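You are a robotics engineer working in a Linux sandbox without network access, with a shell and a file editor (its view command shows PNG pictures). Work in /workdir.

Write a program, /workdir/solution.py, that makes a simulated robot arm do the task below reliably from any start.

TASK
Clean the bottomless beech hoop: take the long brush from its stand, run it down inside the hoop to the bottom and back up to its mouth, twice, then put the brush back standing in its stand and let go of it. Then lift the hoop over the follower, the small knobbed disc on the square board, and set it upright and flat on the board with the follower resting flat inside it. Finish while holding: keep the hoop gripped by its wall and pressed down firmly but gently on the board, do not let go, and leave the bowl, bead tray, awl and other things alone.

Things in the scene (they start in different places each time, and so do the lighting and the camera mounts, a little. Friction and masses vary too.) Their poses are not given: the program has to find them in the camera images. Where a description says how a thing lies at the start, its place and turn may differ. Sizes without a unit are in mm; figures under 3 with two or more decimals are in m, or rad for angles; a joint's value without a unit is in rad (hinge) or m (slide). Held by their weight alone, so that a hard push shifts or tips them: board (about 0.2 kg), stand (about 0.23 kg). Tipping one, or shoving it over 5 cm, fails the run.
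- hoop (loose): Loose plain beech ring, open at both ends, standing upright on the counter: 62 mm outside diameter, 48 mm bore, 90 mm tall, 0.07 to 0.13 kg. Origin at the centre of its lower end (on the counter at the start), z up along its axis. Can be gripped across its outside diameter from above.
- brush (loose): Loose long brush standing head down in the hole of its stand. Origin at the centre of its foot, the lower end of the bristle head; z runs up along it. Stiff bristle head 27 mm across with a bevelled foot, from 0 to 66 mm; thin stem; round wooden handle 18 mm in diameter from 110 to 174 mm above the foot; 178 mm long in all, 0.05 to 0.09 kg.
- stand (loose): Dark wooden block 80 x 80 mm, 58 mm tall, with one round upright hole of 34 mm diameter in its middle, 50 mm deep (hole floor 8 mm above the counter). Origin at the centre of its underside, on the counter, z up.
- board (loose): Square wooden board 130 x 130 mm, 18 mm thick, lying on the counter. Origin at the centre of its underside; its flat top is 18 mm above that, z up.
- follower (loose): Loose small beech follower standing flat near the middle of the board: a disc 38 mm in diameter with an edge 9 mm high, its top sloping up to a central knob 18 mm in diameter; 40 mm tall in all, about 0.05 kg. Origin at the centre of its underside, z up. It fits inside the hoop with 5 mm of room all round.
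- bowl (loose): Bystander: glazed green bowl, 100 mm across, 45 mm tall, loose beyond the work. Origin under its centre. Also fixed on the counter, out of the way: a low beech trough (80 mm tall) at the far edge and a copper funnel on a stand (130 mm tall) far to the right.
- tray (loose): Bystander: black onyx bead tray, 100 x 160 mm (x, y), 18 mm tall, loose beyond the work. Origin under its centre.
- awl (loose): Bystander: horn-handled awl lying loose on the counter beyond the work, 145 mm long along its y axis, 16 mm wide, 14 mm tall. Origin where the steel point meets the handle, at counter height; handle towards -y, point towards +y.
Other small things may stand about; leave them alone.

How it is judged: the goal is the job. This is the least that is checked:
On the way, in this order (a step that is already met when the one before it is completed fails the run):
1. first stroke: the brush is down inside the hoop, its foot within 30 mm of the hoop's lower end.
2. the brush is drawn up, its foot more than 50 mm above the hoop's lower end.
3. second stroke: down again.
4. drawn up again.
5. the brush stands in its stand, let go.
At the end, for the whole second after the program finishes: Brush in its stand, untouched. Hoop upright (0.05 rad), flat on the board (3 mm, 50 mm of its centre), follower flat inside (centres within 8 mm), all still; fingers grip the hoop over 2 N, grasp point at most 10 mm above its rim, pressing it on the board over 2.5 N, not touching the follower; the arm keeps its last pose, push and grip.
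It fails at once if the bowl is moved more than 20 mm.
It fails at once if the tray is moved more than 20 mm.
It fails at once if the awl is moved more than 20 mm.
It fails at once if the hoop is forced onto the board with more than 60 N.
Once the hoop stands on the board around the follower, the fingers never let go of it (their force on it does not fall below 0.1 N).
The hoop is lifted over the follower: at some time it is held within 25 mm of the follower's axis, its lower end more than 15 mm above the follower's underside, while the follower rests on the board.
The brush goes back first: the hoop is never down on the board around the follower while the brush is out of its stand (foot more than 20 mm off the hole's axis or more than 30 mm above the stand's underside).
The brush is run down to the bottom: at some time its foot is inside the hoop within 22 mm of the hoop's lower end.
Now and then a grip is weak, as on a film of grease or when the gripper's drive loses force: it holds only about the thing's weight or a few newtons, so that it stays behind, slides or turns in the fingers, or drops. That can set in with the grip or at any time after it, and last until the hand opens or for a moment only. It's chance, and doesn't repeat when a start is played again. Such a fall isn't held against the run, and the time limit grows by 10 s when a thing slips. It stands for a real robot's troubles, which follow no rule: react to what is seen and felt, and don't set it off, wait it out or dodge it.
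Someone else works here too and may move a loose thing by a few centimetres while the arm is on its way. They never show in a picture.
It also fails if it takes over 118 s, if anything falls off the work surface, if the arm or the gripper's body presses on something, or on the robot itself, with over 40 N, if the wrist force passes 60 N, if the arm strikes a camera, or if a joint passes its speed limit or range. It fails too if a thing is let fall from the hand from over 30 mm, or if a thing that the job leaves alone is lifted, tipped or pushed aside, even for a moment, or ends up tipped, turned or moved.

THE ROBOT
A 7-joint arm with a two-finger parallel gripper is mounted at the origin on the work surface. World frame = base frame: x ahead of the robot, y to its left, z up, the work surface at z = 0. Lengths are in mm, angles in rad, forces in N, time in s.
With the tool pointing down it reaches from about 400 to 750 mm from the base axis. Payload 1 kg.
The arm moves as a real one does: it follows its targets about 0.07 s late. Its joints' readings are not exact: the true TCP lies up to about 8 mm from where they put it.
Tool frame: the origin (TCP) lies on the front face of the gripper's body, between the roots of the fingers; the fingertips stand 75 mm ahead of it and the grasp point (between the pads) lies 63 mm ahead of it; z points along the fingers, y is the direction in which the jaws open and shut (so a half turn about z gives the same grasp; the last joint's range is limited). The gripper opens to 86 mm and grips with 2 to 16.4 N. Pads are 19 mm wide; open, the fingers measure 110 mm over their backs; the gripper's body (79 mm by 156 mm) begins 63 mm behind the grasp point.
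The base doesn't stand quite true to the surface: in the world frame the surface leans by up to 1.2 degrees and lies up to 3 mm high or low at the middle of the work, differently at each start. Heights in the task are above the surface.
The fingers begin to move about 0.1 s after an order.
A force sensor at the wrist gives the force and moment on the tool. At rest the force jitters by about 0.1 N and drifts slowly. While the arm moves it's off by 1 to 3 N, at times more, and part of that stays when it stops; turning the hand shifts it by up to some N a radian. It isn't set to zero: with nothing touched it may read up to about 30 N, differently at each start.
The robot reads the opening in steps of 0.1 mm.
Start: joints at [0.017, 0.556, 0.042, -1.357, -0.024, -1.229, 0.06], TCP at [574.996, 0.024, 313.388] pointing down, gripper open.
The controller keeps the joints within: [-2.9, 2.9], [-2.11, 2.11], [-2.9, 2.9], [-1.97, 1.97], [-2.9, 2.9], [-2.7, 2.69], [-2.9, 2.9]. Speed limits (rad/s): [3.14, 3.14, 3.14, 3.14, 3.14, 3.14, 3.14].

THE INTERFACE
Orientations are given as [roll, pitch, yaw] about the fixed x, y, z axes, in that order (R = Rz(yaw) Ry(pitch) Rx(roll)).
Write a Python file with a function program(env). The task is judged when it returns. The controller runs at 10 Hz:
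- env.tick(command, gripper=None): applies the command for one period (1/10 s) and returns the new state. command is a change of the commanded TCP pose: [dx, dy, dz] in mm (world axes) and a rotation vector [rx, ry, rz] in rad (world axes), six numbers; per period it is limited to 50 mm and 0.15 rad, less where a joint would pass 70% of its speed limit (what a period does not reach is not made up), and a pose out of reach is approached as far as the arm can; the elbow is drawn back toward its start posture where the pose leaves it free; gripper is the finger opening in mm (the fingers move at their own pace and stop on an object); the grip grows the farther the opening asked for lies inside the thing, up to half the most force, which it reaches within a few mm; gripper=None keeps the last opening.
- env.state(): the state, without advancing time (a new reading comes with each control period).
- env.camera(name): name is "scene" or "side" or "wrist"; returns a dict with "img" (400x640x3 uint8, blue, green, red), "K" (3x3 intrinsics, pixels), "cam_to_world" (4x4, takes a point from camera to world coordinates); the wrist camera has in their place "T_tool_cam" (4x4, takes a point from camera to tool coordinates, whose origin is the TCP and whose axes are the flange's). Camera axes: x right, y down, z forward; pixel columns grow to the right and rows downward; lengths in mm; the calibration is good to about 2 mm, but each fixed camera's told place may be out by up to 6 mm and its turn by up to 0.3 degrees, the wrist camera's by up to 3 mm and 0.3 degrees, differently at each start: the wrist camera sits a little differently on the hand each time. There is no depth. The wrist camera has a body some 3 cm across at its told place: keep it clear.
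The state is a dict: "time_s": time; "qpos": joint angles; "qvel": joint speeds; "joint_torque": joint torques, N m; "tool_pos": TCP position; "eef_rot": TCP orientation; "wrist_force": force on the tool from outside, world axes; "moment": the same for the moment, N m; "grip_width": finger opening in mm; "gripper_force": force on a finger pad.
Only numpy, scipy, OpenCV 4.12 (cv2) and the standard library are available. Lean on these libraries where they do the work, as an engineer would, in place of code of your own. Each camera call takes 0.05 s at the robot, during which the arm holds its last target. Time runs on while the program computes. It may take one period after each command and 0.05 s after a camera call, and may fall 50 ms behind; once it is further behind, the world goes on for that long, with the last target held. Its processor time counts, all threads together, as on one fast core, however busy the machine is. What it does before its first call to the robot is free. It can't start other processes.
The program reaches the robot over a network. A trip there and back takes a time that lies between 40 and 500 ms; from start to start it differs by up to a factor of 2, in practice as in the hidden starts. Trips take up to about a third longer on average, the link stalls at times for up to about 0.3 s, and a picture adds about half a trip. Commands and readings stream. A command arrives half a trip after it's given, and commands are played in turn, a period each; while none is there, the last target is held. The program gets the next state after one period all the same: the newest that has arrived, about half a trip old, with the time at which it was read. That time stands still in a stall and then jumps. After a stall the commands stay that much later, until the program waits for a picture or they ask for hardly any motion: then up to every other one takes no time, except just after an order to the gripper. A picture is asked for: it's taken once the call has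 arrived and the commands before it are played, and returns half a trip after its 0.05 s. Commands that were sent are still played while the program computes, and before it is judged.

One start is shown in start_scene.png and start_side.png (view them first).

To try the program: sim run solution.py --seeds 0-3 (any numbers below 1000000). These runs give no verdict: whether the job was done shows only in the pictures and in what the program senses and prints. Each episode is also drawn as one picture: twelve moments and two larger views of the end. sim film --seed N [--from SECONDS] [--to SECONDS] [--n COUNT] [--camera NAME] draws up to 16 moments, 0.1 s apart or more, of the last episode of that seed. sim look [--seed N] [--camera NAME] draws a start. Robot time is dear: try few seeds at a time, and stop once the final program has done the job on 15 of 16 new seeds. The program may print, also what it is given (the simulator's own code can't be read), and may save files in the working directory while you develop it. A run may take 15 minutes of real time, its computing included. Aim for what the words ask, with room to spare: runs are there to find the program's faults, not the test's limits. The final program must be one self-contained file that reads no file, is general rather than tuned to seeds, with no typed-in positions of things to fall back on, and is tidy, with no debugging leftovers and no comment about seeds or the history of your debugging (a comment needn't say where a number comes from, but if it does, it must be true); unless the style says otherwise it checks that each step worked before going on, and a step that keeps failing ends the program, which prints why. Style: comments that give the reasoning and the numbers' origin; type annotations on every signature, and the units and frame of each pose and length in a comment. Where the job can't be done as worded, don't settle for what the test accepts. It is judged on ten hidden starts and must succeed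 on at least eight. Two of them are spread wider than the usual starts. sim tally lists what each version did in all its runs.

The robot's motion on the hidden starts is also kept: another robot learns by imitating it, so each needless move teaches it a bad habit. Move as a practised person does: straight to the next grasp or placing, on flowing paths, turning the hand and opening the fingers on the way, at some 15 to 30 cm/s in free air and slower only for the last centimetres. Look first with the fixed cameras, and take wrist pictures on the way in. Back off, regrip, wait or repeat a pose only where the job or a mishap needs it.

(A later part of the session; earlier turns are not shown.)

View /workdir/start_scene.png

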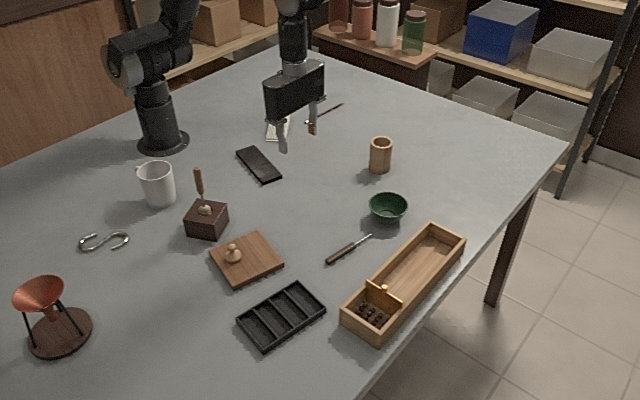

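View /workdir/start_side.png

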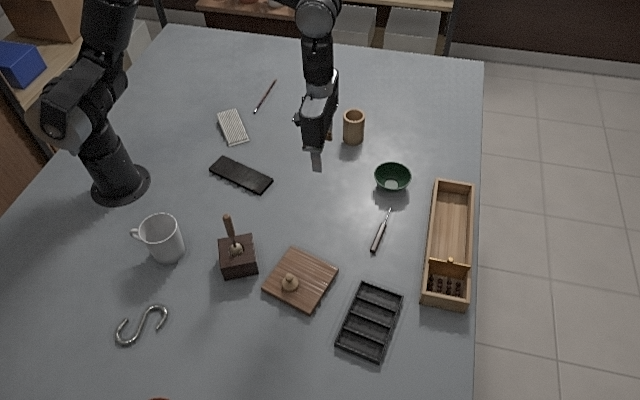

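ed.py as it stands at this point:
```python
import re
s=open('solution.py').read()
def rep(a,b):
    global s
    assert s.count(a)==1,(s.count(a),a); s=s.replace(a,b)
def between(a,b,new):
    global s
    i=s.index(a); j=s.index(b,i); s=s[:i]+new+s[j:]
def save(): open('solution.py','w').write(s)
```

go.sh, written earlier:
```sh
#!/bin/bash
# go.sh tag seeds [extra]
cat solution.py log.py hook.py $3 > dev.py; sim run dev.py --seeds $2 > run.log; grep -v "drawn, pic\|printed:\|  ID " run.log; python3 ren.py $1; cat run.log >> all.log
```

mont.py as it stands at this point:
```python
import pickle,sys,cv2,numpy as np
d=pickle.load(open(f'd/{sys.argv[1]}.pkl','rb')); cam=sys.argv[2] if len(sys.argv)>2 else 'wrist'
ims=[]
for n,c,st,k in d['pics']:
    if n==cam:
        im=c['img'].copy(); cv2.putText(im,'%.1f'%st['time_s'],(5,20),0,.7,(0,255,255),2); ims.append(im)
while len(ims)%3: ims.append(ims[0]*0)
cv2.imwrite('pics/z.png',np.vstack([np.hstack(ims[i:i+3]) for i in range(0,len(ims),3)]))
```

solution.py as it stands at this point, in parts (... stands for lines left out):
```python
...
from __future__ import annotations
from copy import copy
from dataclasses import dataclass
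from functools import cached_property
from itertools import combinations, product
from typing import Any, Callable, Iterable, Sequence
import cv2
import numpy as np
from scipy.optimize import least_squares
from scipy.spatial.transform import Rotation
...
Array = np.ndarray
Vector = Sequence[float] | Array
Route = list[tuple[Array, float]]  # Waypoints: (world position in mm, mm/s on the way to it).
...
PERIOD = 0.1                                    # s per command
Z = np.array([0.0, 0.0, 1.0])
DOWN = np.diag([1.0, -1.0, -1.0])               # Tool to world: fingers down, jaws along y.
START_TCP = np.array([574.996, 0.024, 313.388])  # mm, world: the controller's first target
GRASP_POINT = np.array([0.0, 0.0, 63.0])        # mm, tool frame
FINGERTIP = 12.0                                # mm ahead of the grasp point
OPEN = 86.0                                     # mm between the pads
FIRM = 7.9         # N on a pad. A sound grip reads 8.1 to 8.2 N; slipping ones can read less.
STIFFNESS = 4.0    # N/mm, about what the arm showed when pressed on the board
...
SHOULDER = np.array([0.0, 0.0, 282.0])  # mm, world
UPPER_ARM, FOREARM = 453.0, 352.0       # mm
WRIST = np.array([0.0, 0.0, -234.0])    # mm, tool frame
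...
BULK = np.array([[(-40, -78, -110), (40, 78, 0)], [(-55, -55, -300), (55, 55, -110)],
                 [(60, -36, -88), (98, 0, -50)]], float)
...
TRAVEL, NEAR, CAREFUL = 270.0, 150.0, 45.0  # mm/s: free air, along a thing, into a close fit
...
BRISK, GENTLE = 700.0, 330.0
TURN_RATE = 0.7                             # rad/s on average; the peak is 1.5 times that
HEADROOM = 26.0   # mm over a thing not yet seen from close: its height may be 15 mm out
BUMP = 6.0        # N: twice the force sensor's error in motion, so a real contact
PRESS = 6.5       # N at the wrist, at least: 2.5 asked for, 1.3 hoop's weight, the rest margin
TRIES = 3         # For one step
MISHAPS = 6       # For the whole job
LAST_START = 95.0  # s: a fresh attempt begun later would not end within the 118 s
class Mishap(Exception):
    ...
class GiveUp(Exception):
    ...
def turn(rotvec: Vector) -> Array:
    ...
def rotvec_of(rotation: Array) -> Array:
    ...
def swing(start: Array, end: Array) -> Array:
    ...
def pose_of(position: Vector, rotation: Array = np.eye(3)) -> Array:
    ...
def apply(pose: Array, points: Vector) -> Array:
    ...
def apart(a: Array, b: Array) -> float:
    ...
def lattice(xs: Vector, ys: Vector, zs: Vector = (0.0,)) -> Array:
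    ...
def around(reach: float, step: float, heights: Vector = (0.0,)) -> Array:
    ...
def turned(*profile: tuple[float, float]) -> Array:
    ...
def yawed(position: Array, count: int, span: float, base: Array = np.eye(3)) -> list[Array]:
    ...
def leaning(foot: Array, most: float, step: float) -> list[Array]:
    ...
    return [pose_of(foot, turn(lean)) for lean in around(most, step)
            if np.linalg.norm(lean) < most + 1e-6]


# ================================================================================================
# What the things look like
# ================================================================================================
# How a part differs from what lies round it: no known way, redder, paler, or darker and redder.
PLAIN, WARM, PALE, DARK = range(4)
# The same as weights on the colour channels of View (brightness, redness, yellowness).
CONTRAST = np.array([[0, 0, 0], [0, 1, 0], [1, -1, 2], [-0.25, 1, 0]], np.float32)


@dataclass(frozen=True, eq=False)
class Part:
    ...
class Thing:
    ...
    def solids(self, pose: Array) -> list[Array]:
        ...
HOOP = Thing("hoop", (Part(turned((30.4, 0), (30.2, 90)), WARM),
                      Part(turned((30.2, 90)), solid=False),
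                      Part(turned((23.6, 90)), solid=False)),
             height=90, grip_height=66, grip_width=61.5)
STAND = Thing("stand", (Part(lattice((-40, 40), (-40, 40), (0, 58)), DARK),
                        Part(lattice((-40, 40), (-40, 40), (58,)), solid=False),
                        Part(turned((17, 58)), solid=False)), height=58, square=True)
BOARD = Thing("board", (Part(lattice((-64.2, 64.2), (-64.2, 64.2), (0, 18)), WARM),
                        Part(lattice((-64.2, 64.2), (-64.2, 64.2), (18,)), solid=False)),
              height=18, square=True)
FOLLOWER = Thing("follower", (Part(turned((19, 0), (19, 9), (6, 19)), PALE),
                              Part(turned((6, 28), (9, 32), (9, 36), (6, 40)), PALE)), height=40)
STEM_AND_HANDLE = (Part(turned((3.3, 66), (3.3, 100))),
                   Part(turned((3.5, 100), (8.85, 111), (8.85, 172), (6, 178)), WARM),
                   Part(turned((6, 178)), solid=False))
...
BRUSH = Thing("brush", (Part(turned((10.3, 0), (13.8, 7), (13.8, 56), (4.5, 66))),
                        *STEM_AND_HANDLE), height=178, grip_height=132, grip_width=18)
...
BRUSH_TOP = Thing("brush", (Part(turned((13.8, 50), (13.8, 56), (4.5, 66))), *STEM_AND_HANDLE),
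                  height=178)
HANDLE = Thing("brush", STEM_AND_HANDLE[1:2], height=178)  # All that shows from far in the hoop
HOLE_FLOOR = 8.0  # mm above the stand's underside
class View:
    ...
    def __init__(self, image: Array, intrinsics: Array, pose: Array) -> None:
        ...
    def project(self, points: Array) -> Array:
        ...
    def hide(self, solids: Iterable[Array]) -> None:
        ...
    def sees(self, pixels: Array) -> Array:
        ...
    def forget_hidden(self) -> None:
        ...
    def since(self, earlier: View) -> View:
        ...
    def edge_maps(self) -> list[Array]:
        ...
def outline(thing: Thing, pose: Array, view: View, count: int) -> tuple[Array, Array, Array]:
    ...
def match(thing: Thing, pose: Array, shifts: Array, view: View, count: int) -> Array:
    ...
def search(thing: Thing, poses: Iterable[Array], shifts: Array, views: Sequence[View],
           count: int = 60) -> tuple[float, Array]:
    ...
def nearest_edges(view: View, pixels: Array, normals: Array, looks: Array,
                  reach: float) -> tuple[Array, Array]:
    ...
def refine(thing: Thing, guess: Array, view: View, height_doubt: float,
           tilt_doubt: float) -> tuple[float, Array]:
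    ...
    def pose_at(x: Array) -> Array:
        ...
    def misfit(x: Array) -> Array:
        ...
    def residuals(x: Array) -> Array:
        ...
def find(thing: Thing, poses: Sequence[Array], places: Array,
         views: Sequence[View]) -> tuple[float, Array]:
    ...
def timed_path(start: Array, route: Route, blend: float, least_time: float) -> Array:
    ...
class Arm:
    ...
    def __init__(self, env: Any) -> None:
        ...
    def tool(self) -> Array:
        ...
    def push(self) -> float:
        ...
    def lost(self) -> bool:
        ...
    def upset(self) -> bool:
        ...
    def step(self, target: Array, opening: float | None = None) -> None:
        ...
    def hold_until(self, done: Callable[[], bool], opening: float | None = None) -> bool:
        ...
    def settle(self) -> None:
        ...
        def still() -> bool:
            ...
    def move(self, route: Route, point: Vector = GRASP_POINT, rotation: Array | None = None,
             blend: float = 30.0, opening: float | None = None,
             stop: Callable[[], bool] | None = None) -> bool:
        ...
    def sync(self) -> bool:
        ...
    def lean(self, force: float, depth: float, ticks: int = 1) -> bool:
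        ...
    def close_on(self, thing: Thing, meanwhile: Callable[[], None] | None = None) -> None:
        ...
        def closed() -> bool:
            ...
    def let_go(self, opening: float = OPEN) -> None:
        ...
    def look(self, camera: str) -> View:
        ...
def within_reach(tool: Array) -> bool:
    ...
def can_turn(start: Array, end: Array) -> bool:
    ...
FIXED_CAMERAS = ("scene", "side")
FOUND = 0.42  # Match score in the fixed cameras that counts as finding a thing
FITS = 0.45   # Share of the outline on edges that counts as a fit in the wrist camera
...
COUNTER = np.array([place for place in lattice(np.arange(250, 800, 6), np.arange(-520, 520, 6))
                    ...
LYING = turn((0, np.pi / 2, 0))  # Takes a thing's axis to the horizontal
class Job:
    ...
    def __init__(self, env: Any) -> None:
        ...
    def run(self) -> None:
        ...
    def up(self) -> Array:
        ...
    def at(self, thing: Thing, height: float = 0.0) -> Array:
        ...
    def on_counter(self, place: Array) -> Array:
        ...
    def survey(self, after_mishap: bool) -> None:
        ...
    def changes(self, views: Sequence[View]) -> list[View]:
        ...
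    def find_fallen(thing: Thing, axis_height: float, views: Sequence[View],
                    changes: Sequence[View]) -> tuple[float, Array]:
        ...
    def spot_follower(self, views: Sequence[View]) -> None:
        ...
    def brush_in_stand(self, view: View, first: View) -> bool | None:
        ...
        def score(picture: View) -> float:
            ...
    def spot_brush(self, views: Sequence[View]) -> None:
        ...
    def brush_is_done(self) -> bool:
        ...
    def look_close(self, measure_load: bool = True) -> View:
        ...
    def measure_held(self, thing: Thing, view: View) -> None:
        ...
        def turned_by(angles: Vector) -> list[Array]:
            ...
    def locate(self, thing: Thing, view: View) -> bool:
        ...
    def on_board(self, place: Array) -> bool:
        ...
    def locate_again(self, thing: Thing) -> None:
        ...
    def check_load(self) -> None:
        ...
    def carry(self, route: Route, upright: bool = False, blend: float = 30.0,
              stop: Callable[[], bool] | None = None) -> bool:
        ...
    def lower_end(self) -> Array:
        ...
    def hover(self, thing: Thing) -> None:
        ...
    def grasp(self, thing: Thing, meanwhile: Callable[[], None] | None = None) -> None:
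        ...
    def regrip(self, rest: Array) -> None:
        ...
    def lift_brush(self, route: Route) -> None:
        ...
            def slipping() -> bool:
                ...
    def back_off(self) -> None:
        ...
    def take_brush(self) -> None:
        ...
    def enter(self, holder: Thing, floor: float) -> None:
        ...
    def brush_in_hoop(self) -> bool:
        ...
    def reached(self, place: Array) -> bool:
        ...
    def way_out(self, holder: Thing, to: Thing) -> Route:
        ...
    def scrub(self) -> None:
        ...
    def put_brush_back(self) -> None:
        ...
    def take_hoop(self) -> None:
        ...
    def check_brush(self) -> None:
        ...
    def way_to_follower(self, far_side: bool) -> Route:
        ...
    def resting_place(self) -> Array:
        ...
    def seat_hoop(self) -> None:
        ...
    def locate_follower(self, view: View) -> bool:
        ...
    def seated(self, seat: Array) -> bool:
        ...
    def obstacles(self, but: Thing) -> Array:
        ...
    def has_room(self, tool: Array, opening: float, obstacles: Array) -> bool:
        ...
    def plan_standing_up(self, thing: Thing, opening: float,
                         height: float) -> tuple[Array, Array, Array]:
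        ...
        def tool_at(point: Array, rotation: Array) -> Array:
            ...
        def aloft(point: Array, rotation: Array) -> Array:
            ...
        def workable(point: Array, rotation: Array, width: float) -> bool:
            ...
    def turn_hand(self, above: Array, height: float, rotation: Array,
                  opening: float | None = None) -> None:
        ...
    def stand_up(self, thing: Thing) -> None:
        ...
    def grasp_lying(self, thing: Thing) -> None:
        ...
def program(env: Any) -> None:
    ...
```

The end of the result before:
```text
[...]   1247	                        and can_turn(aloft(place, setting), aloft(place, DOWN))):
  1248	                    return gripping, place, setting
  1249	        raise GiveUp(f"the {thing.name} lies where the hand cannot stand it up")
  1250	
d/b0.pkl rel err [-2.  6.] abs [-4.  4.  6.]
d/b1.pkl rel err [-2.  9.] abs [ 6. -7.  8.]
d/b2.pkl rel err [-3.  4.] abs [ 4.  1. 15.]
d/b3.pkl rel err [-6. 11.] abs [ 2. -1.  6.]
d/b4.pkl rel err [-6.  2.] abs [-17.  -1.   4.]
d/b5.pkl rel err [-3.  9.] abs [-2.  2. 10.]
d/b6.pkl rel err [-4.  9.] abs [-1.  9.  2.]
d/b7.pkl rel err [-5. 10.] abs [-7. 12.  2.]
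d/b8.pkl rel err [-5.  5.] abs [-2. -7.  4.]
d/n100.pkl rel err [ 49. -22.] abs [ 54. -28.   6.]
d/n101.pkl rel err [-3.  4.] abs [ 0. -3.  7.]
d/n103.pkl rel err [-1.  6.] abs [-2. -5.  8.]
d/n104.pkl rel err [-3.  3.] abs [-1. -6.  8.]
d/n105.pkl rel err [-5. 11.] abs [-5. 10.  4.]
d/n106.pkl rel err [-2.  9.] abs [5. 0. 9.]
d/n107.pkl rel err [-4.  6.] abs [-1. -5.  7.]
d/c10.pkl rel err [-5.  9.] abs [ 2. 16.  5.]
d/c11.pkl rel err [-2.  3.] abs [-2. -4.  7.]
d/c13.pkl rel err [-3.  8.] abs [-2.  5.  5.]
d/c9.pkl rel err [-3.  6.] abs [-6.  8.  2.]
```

```bash
cd /workdir && sed -n '1250,1330p' solution.py; cat > t12.py <<'E'
import pickle,sys
from solution import *
class E:
    def __init__(s,p): s.p=p; s.st=p[0][2]
    def state(s): return s.st
    def camera(s,n): x=s.p.pop(0); s.st=x[2]; return x[1]
rows=[]
for f in sys.argv[1:]:
    d=pickle.load(open(f'd/{f}.pkl','rb')); j=Job(E(d['pics'][:2])); j.survey(False); ims=[]
    for v,p in zip(j.first_views,d['pics']):
        im=cv2.resize(p[1]['img'],None,fx=4,fy=4,interpolation=cv2.INTER_CUBIC)
        for t in (FOLLOWER,BOARD):
            pts,_,_=outline(t,j.poses[t],v,80)
            for u in v.project(apply(j.poses[t],pts)): cv2.circle(im,tuple(((u+.5)*4).astype(int)),1,(0,0,255),-1)
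        c=(v.project(j.at(BOARD)[None])[0]*4).astype(int)
        ims.append(cv2.getRectSubPix(im,(600,440),tuple(map(float,c))))
    rows.append(np.hstack(ims))
cv2.imwrite('pics/z.png',np.vstack(rows))
E
python3 t12.py n100 n105
```

View /workdir/pics/z.png

```text

    def turn_hand(self, above: Array, height: float, rotation: Array,
                  opening: float | None = None) -> None:
        """Raise the grasp point to `height` (mm, world), then take it above a world point while
        the hand turns; make up what the joints' speed limits cut off the turn."""
        arm = self.arm
        here = apply(arm.target, GRASP_POINT)
        if here[2] < height - 5:
            arm.move([(here * (1, 1, 0) + Z * height, TRAVEL)], stop=arm.lost)
        for _ in range(TRIES):
            self.check_load()
            arm.move([(above * (1, 1, 0) + Z * height, TRAVEL)], rotation=rotation,
                     opening=opening, stop=arm.lost)
            arm.settle()
            if not arm.sync():
                return
        raise GiveUp("the arm cannot take the pose it needs")

    def stand_up(self, thing: Thing) -> None:
        """Pick up the lying hoop or brush and stand it on the counter, to be gripped as usual."""
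        arm = self.arm
        print(f"{arm.state['time_s']:.1f} s: the {thing.name} lies on its side, standing it up")
        # The hoop's ends look alike; it toppled away from where it fell on its lower end.
        if thing is HOOP and (apart(self.at(HOOP), self.lost_at)
                              > apart(self.at(HOOP, HOOP.height), self.lost_at)):
            self.poses[HOOP] = self.poses[HOOP] @ pose_of(Z * HOOP.height, turn((np.pi, 0, 0)))
        opening = min(thing.grip_width + 24, OPEN)
        # High enough for the hanging thing to pass over everything else.
        height = self.obstacles(but=thing)[:, 2].max() + thing.grip_height + 20
        height = max(height, self.on_counter(self.at(thing))[2] + thing.height + 40)
        gripping, place, setting = self.plan_standing_up(thing, opening, height)
        standoff = self.at(thing, thing.grip_height) - gripping[:, 2] * 80
        self.turn_hand(standoff, height, gripping, opening)
        arm.move([(standoff, NEAR)])
        self.grasp_lying(thing)

        self.turn_hand(place, height, setting)
        self.carry([(place + Z * 25, NEAR)])
        self.look_close()  # Its weight may have turned it in the fingers.
        self.carry([(place + Z * 15, CAREFUL), (place + Z * 3, CAREFUL)], upright=True,
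                   stop=arm.upset)
        arm.lean(2.5, depth=20)
        self.check_load()
        arm.let_go()
        self.poses[thing] = pose_of(place)
        arm.move([(apply(arm.target, GRASP_POINT) - arm.target[:3, 2] * 60, NEAR)])
        self.turn_hand(place, height, DOWN)

    def grasp_lying(self, thing: Thing) -> None:
        """With the slanted hand standing off from a lying thing: look, move in and grip it."""
        arm = self.arm
        view = self.look_close()
        middle = self.at(thing, thing.height / 2)
        poses = [pose_of(middle, turn(Z * yaw)) @ pose_of(-middle) @ self.poses[thing]
                 for yaw in np.arange(-0.25, 0.26, 0.05)]
        _, guess = search(thing, poses, around(30, 2, (-6, 0, 6, 12, 18)), [view])
        share, self.poses[thing] = refine(thing, guess, view, 4, 0.05)
        if share < FITS + 0.1:
            raise Mishap(f"the wrist camera does not show the lying {thing.name}")
        rotation = arm.target[:3, :3]
        across = np.cross(Z, self.poses[thing][:3, 2])
        rotation = swing(rotation[:, 1], across * np.sign(np.dot(across, rotation[:, 1]))) @ rotation
        spot = self.at(thing, thing.grip_height)
        if thing is BRUSH:  # Its axis is lower than the grasp point can go: feel for the counter.
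            spot = spot + Z * 11
        if not arm.move([(spot - rotation[:, 2] * 55, NEAR), (spot, CAREFUL)],
                        self.grasp_point, rotation, stop=arm.upset):
            raise Mishap(f"the hand bumped into something at the lying {thing.name}")
        if thing is BRUSH and arm.lean(3.0, depth=10):
            arm.move([(apply(arm.tool, GRASP_POINT) + Z * 1.0, CAREFUL)])
        arm.close_on(thing)
        self.held = np.linalg.inv(arm.target) @ self.poses[thing]


def program(env: Any) -> None:
    """Do the job and end with the hoop held pressed on the board, or print why not."""
    job = Job(env)
    try:
        job.run()
    except GiveUp as reason:
        print(f"Stopped: {reason}.")
```

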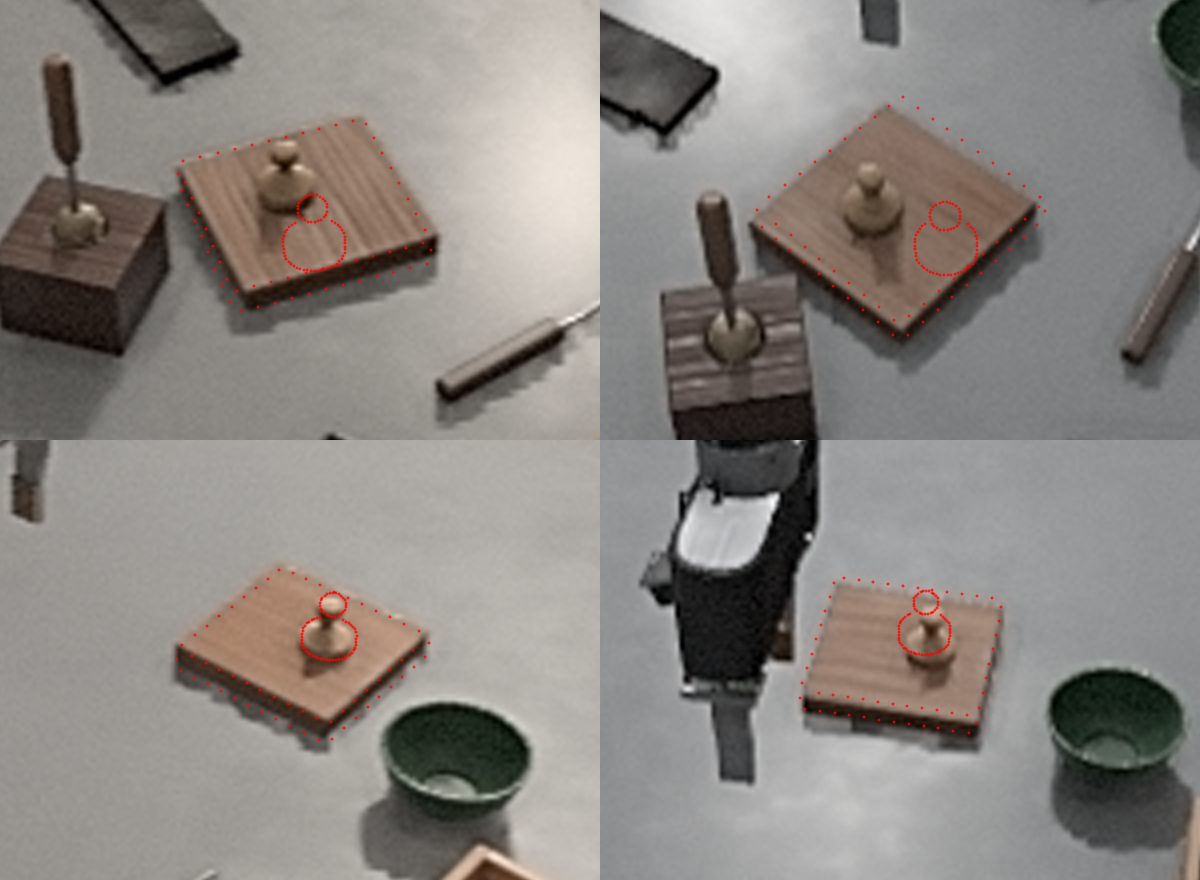

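```bash
cd /workdir && cat > t13.py <<'E'
import pickle,glob
import solution as S
from solution import *
np.set_printoptions(suppress=True,precision=2,linewidth=200)
class E:
    def __init__(s,p): s.p=p; s.st=p[0][2]
    def state(s): return s.st
    def camera(s,n): x=s.p.pop(0); s.st=x[2]; return x[1]
D=[]
for f in sorted(glob.glob('d/[bn]*.pkl'))+['d/c10.pkl','d/c11.pkl','d/c13.pkl','d/c9.pkl']:
    d=pickle.load(open(f,'rb')); j=Job(E(d['pics'][:2])); j.survey(False)
    F=[n[2] for n in d['notes'] if n[1]=='follower']; B=[n[2] for n in d['notes'] if n[1]=='board']
    if F: D.append((j,(F[-1]-B[-1])[:3,3], apply(np.linalg.inv(B[-1]),F[-1][:3,3])))
print(np.array([d[2][:2] for d in D]).round().T)
for w in ([1,-1,2],[.5,-1,2],[.25,-1,2],[0,-1,2],[0,-.5,2],[.3,-.5,2],[0,-1,1],[0,0,1],[.3,-1,3]):
    S.CONTRAST[2]=w; M=[];Er=[]
    for j,rel,_ in D:
        board = pose_of(-Z * j.at(BOARD)[2]) @ j.poses[BOARD]
        offsets = around(48, 2) @ board[:3, :3].T; sc=0;cs=0
        for v in j.first_views:
            v.__dict__.pop('edge_maps',None)
            c,seen=search(BOARD,[board],around(20,1),[v]); top=pose_of(apply(seen,Z*18)); sc=sc+c*match(FOLLOWER,top,offsets,v,60); cs+=c
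        sc/=cs; near=np.linalg.norm(offsets[:,:2]-rel[:2],axis=1)<20
        M.append(sc[near].max()-sc[~near].max()); Er.append((offsets[sc.argmax()]-rel)[:2])
    print(w,np.sort(M)[:6],np.mean(M).round(2),np.median(Er,0))
E
python3 t13.py
```

```text
[[-14.  -4.  14.  35.  11.   8.   3.  24. -21. -11.   1.  10. -24.  18.   8.  16.  25. -23.  12.  -1.]
 [-16.  -1. -23.  29.  -3.   2.  -4.   3.   6.   8.  -0. -22.  -2.  -1.   4. -10.  18.  16.  11.  19.]]
[1, -1, 2] [-0.02  0.02  0.12  0.18  0.19  0.23] 0.31 [-3.09  6.11]
[0.5, -1, 2] [0.04 0.06 0.11 0.21 0.26 0.28] 0.35 [-3.59  6.11]
[0.25, -1, 2] [0.1  0.11 0.14 0.24 0.27 0.33] 0.38 [-3.23  6.11]
[0, -1, 2] [0.05 0.11 0.16 0.19 0.2  0.21] 0.28 [-2.01  4.44]
[0, -0.5, 2] [0.12 0.14 0.15 0.17 0.17 0.18] 0.25 [-2.96  5.98]
[0.3, -0.5, 2] [0.1  0.12 0.18 0.19 0.2  0.21] 0.29 [-3.21  6.96]
[0, -1, 1] [0.02 0.04 0.07 0.11 0.12 0.13] 0.18 [ 1.53 -6.6 ]
[0, 0, 1] [-0.04  0.    0.01  0.01  0.06  0.07] 0.1 [-3.02  6.11]
[0.3, -1, 3] [0.15 0.21 0.22 0.23 0.24 0.28] 0.34 [-2.96  6.11]
```

```bash
cd /workdir && cat > t14.py <<'E'
import pickle,glob
import solution as S
from solution import *
np.set_printoptions(suppress=True,precision=2,linewidth=200)
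class E:
    def __init__(s,p): s.x=p; s.st=p[2]
    def state(s): return s.st
    def camera(s,n): return s.x[1]
D=[]
for f in sorted(glob.glob('d/[bn]*.pkl'))+['d/c10.pkl','d/c11.pkl','d/c13.pkl','d/c9.pkl']:
    d=pickle.load(open(f,'rb'))
    F=[n for n in d['notes'] if n[1]=='follower']; B=[n for n in d['notes'] if n[1]=='board']
    if F:
        H=[n for n in d['notes'] if n[1]=='hoop' and n[0]==F[-1][0]]
        D.append((d['pics'][F[-1][0]],F[-1][2],B[-1][2],H[-1][2]))
for w in ([1,-1,2],[.25,-1,2],[.3,-1,3],[.5,-1,3],[.4,-1.3,3]):
    S.CONTRAST[2]=w; M=[];Er=[];Sh=[];Sc=[]
    for p,F,B,H in D:
        v=Arm(E(p)).look('wrist'); v.hide(HOOP.solids(H)); v.forget_hidden()
        top=pose_of(apply(B,Z*18)); sh=around(51,1.5)@B[:3,:3].T
        sc=match(FOLLOWER,top,sh,v,60); near=np.linalg.norm((top[:3,3]+sh-F[:3,3])[:,:2],axis=1)<8
        M.append(sc[near].max()-sc[~near].max()); Sc.append(sc.max())
        s,P=refine(FOLLOWER,pose_of(sh[sc.argmax()])@top,v,.3,.005); Sh.append(s); Er.append(apart(P[:3,3],F[:3,3]))
    print(w,'margin',np.sort(M)[:4],'score',np.sort(Sc)[:3],'share',np.sort(Sh)[:3],'diff',np.sort(Er)[-3:])
E
python3 t14.py
```

```text
[1, -1, 2] margin [0.36 0.36 0.37 0.39] score [0.55 0.59 0.62] share [0.51 0.52 0.63] diff [0.22 0.36 2.45]
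[0.25, -1, 2] margin [0.33 0.34 0.37 0.39] score [0.47 0.55 0.56] share [0.43 0.51 0.59] diff [0.22 0.31 2.49]
[0.3, -1, 3] margin [0.26 0.37 0.37 0.39] score [0.48 0.61 0.62] share [0.46 0.53 0.62] diff [0.22 0.34 2.51]
[0.5, -1, 3] margin [0.28 0.38 0.38 0.39] score [0.51 0.61 0.63] share [0.5  0.52 0.62] diff [0.22 0.33 2.48]
[0.4, -1.3, 3] margin [0.37 0.38 0.4  0.4 ] score [0.52 0.61 0.61] share [0.48 0.52 0.62] diff [0.23 0.34 2.48]
```

```bash
cd /workdir && sed -i 's/^for w in .*/for w in ([.4,-1.3,3],[.5,-1.5,4]):/' t13.py && python3 t13.py | tail -2
python3 - <<'E'
from ed import *
rep("[1, -1, 2]","[0.4, -1.3, 3]")
rep("redder, paler, or darker and redder.\nPLAIN, WARM, PALE, DARK","redder, yellower, or darker and redder.\nPLAIN, WARM, PALE, DARK")
s=s.replace("PALE","BLOND")
import ed; ed.s=ed.s.replace("PALE","BLOND")
save()
E
grep -n BLOND solution.py; ./go.sh r 100,102,105,107 | grep -v '^  [0-9]' 
```

```text
[0.4, -1.3, 3] [0.11 0.14 0.18 0.25 0.3  0.32] 0.38 [-3.23  6.11]
[0.5, -1.5, 4] [0.13 0.2  0.22 0.25 0.29 0.3 ] 0.37 [-2.96  6.11]
140:PLAIN, WARM, BLOND, DARK = range(4)
180:FOLLOWER = Thing("follower", (Part(turned((19, 0), (19, 9), (6, 19)), BLOND),
181:                              Part(turned((6, 28), (9, 32), (9, 36), (6, 40)), BLOND)), height=40)
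seed 100: ran (31.07 s, 0.5 s of it while the program computed)
  peaks (forces smoothed over 0.04 s; joint_speed as a share of its limit): {'wrist_N': 8.55, 'joint_speed': 0.21}
      2.2 stand    q0.84 [ 497.2 -124.2   -2.3] [10.  5.] tool [ -0.6  -4.4 289.6] [11. -5.] err [0.2 0.6 0.2]
      2.2 brush    q0.76 [ 496.7 -123.3    5.7] [17. -5.] tool [ -1.   -5.2 281.6] [18.  5.] err [0.2 0.6 0.2]
      7.6 brush    q0.86 [577.4 344.6 117.7] [18. 11.] tool [ -2.5  -0.4 194.3] [ 19. -11.] err [-0.2 -0.6  1. ]
      7.6 brush    q0.83 [577.2 344.6 117. ] [16. 10.] tool [ -2.7  -0.3 195. ] [ 17. -10.] err [-0.2 -0.6  1. ]
      7.6 hoop     q0.92 [572.2 353.7  -7.7] [25.  0.] tool [ -7.9  -9.6 319.7] [26.  0.] err [-0.2 -0.6  1. ]
      9.8 hoop     q0.88 [572.9 354.   -3.8] [24. -4.] tool [ -4.5  -0.4 195.4] [18. -6.] err [0.2 0.2 0.3]
      15.8 brush    q0.92 [ 498.3 -122.5   79.4] [10. -4.] tool [ -3.7  -0.5 198.5] [ 5. -5.] err [0.7 1.  1.3]
      15.8 brush    q0.84 [ 499.7 -122.5   83. ] [ 9. -2.] tool [ -2.3  -0.5 195. ] [ 4. -7.] err [0.7 1.  1.3]
      15.9 stand    q0.95 [ 492.4 -122.6   -4.4] [25.  2.] tool [ -9.2   0.4 282.3] [ 20. -12.] err [0.7 1.  1.3]
      20.9 hoop     q0.89 [573.2 353.1  -5.1] [26.  0.] tool [  0.9  -0.1 193. ] [ 2. -2.] err [ 0.3 -0.9  0.7]
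      glance 0.80
      24.7 hoop     q0.77 [505.9  72.   76.3] [28. -5.] tool [ -1.1  -2.  129.9] [5. 3.] err [0.5 1.2 1.2]
      24.7 board    q0.97 [546.7  16.5  -5.7] [21.  2.] tool [ 41.5  53.8 210.8] [-1. -4.] err [0.5 1.2 1.2]
      24.8 follower q0.46 [534.4   9.1  12.3] [29. -0.] tool [ 28.8  61.1 193.1] [ 6. -2.] err [0.5 1.2 1.2]
      28.1 hoop     q0.69 [535.2   9.3  13.9] [24. -2.] tool [ -1.2  -2.  129.9] [7. 4.] err [0.7 0.1 1.8]
    Done: the hoop stands round the follower, pressed with 9.9 N.
seed 102: ran (30.72 s, 0.43 s of it while the program computed)
  peaks (forces smoothed over 0.04 s; joint_speed as a share of its limit): {'wrist_N': 9.6, 'joint_speed': 0.29}; upsets: ['hoop was moved 26 mm at 6.2 s']
      1.9 stand    q0.78 [604.9  26.5  -7.8] [ 5. -1.] tool [  4.  -11.5 294.7] [4. 1.] err [-0.1 -0.2 -0.2]
      1.9 brush    q0.76 [605.4  28.6   0.2] [  4. -19.] tool [  4.5 -13.6 286.6] [ 3. 19.] err [-0.1 -0.2 -0.2]
      6.9 brush    q0.92 [ 462.  -231.2  114.6] [ 2. -1.] tool [ -3.   -1.6 197.4] [4. 1.] err [0.6 0.9 1. ]
      6.9 brush    q0.91 [ 462.6 -231.1  117. ] [9. 0.] tool [ -2.3  -1.8 195. ] [11. -0.] err [0.6 0.9 1. ]
      6.9 hoop     q1.00 [ 440.4 -210.3  -12. ] [  9. -19.] tool [-24.7 -22.6 323.9] [10. 19.] err [0.6 0.9 1. ]
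      9.3 hoop     q0.89 [ 440.5 -211.6  -10.2] [  8. -16.] tool [ -3.2  -2.5 197.5] [11. -3.] err [ 0.1 -0.2  0.2]
      14.8 brush    q0.88 [604.5  25.6  73.5] [ -2. -22.] tool [ -2.9  -1.9 198.2] [0. 3.] err [-0.3 -0.9  0.6]
      14.8 brush    q0.93 [605.2  25.6  76.7] [  8. -19.] tool [ -2.2  -2.  195. ] [11.  0.] err [-0.3 -0.9  0.6]
      14.9 stand    q0.88 [601.8  27.4  -9. ] [  9. -16.] tool [ -5.8  -2.1 280.7] [12. -3.] err [-0.3 -0.9  0.6]
      19.4 hoop     q0.93 [ 439.8 -211.7  -11.8] [  7. -15.] tool [ -1.6   1.4 193.4] [ 0. -3.] err [0.9 0.5 0.8]
      glance 0.25
      glance 0.26
      glance 0.74
      24.0 hoop     q0.84 [393.8 103.3  76.5] [ 14. -14.] tool [  0.2  -1.6 128.5] [ 4. -2.] err [-1.1 -0.4 -0. ]
      24.0 board    q0.97 [441.2 168.6  -7.9] [ 12. -12.] tool [ 48.5 -65.4 213.5] [ 2. -4.] err [-1.1 -0.4 -0. ]
      24.0 follower q0.65 [433.8 158.1   9.4] [  8. -16.] tool [ 40.9 -55.2 196.1] [-1. -0.] err [-1.1 -0.4 -0. ]
      27.5 hoop     q0.69 [433.8 157.2  11. ] [17. -3.] tool [ -0.9  -0.4 128.5] [ 15. -17.] err [0.8 0.2 1.5]
    Done: the hoop stands round the follower, pressed with 10.6 N.
seed 105: ran (36.64 s, 0.63 s of it while the program computed)
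  peaks (forces smoothed over 0.04 s; joint_speed as a share of its limit): {'wrist_N': 15.96, 'joint_speed': 0.31}; upsets: ['hoop was moved 29 mm at 8.5 s']
      2.9 stand    q0.83 [ 560.5 -275.5   -1.6] [ 8. -0.] tool [  7.3  -4.7 289.1] [ 9. -0.] err [0.1 0.6 0.5]
      2.9 brush    q0.77 [ 560.2 -274.9    6.4] [  8. -13.] tool [  7.   -5.3 281.1] [ 9. 13.] err [0.1 0.6 0.5]
      7.5 brush    q0.91 [451.9 -77.  115. ] [-3. -3.] tool [ -3.    1.2 197.2] [-0.  4.] err [ 0.3 -0.5  1.2]
      7.6 brush    q0.87 [452.5 -76.6 117.2] [ 4. -4.] tool [ -2.4   0.9 195. ] [6. 5.] err [ 0.3 -0.5  1.2]
      7.6 hoop     q0.93 [458.8 -72.4   1.7] [16.  1.] tool [  3.6  -3.5 310.5] [19. -0.] err [ 0.3 -0.5  1.2]
    8.7 s: the brush missed the hoop's mouth
      9.8 brush    q0.40 [466.  -71.7 114.7] [22. -8.] tool [  1.6  -0.5 197.7] [15. 12.] err [-0.2  0.  -0.2]
      10.0 brush    q0.83 [432.6 -75.9 121.3] [225.  17.] tool [-31.8   3.7 191.4] [218. -14.] err [-0.2  0.  -0.2]
      10.0 brush    q0.84 [431.4 -76.5 117.6] [215.  18.] tool [-33.1   4.3 195.1] [209. -14.] err [-0.2  0.  -0.2]
      10.0 hoop     q0.94 [497.9 -63.    0.7] [18. -0.] tool [ 34.3  -9.6 311.5] [11.  4.] err [-0.2  0.  -0.2]
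      12.8 hoop     q0.94 [497.1 -64.2  -3.4] [18. -3.] tool [-37.7   5.7 203.1] [211. -10.] err [0.4 0.2 0.7]
    12.8 s: weak grip on the brush, gripping again
      20.6 brush    q0.88 [ 564.8 -272.6   86.6] [ -5. -11.] tool [  3.2   0.4 191.3] [-22.  10.] err [0.2 0.7 0.6]
      20.6 brush    q0.88 [ 564.3 -273.1   83. ] [-21. -11.] tool [  2.7   0.8 195. ] [-37.  10.] err [0.2 0.7 0.6]
      20.7 stand    q0.95 [ 558.9 -275.    -1.5] [14. -2.] tool [ -1.3   2.8 279.5] [-2.  1.] err [0.2 0.7 0.6]
      25.3 hoop     q0.95 [495.9 -64.   -2.2] [25. -6.] tool [ -2.   -1.  191.3] [11.  5.] err [ 0.7 -0.5  1.5]
      glance 0.72
      29.4 hoop     q0.75 [585.2 259.4  78.1] [27.  8.] tool [  0.4   2.2 127.2] [ 7. -9.] err [-0.2 -1.3  0.3]
      29.5 board    q0.98 [603.7 309.4  -3. ] [22. -1.] tool [ 20.3 -47.8 208. ] [3. 1.] err [-0.2 -1.3  0.3]
      29.5 follower q0.66 [622.2 308.7  13.9] [17. -7.] tool [ 38.5 -47.2 190.7] [-3.  6.] err [-0.2 -1.3  0.3]
      33.4 hoop     q0.61 [622.8 308.4  14.6] [28.  3.] tool [ -0.5   2.4 127.4] [ 20. -13.] err [ 1.  -0.1  1.9]
    Done: the hoop stands round the follower, pressed with 8.2 N.
seed 107: ran (33.68 s, 0.42 s of it while the program computed)
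  peaks (forces smoothed over 0.04 s; joint_speed as a share of its limit): {'wrist_N': 10.56, 'joint_speed': 0.19}
      2.8 stand    q0.84 [439.1 251.3  -6.2] [3. 2.] tool [-12.8 -13.4 295.3] [ 7. -3.] err [-0.3 -0.6  2.2]
      2.8 brush    q0.80 [437.1 251.8   1.9] [16. -2.] tool [-14.8 -13.8 287.3] [19. -0.] err [-0.3 -0.6  2.2]
      9.1 brush    q0.83 [ 509.  -316.   115.4] [3. 6.] tool [ -1.2   0.7 196.3] [ 4. -6.] err [-0.   0.7  0.6]
      9.1 brush    q0.86 [ 509.4 -315.9  116.6] [7. 6.] tool [ -0.7   0.6 195. ] [ 7. -6.] err [-0.   0.7  0.6]
      9.1 hoop     q0.88 [ 512.  -304.7   -5.2] [ 5. -4.] tool [  1.8 -10.6 316.9] [6. 4.] err [-0.   0.7  0.6]
      11.3 hoop     q0.84 [ 509.9 -306.5   -5. ] [12. -3.] tool [ -3.5   2.  198.9] [14. -7.] err [ 0.1 -0.1  0.1]
      17.7 brush    q0.90 [438.7 253.7  77.3] [ 0. -9.] tool [ -0.9   0.  196.1] [ 3. -2.] err [-0.7  1.5  0.5]
      17.7 brush    q0.93 [438.8 253.6  78.4] [ 5. -7.] tool [ -0.8   0.1 195. ] [ 8. -4.] err [-0.7  1.5  0.5]
      17.8 stand    q0.92 [438.3 251.6  -7.5] [10.  0.] tool [ -1.5   3.  280.9] [ 13. -11.] err [-0.7  1.5  0.5]
      23.2 hoop     q0.89 [ 510.8 -306.2   -3.5] [13. -2.] tool [  0.6   0.6 190.1] [ 5. -1.] err [0.2 0.8 0.6]
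      glance 0.79
      27.2 hoop     q0.82 [429.6 -41.9  76.8] [13.  3.] tool [ -1.6   0.  129.6] [ 5. -6.] err [ 0.4 -0.2  1.3]
      27.2 board    q0.87 [445.   28.3  -7.3] [15. -3.] tool [ 14.5 -69.9 213.7] [ 8. -0.] err [ 0.4 -0.2  1.3]
      27.2 follower q0.72 [462.9  21.9  10.1] [-1.  8.] tool [ 32.3 -63.7 196.2] [ -8. -11.] err [ 0.4 -0.2  1.3]
      30.4 hoop     q0.65 [463.3  22.5  13.2] [18.  7.] tool [ -2.4   0.9 129.2] [ 16. -18.] err [1.  1.2 1.5]
    Done: the hoop stands round the follower, pressed with 11.1 N.
4 run
```

```bash
cd /workdir && tail -n +23 inj.py; grep -n "INJECT" all.log | tail -25
```

```text
Log.tick=tick; Log.state=lambda s:_f(_state(s))
SPEC={0:('brush','drop',lambda n,xy,z:xy>30),
10:('brush','drop',lambda n,xy,z:xy>550 and n>40 and z>100),
11:('hoop','drop',lambda n,xy,z:xy>330),
13:('brush','drop',lambda n,xy,z:xy>250)}
192:      INJECT drop at 5.1 [ -11.8 -116.4  111.7]
216:      INJECT drop at 23.6 [ 34.8 -69.   70. ]
239:      INJECT drop at 7.6 [  54.7 -204.4   49.2]
262:      INJECT fake at 21.0 [-12.5 -79.8  75.9]
280:      INJECT drop at 6.1 [ -6.5 112.6 109.1]
335:      INJECT drop at 6.7 [  94.1 -288.9  107.9]
360:      INJECT drop at 22.2 [ -46.9 -208.5   77.4]
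382:      INJECT drop at 7.4 [ -30.5 -407.9  113.7]
433:      INJECT drop at 6.5 [  2.8 -41.6 107. ]
466:      INJECT drop at 8.3 [ -15.9 -575.8  112. ]
505:      INJECT drop at 22.5 [ -39.5 -342.5   79.9]
537:      INJECT drop at 6.6 [  17.8 -273.   114.8]
```

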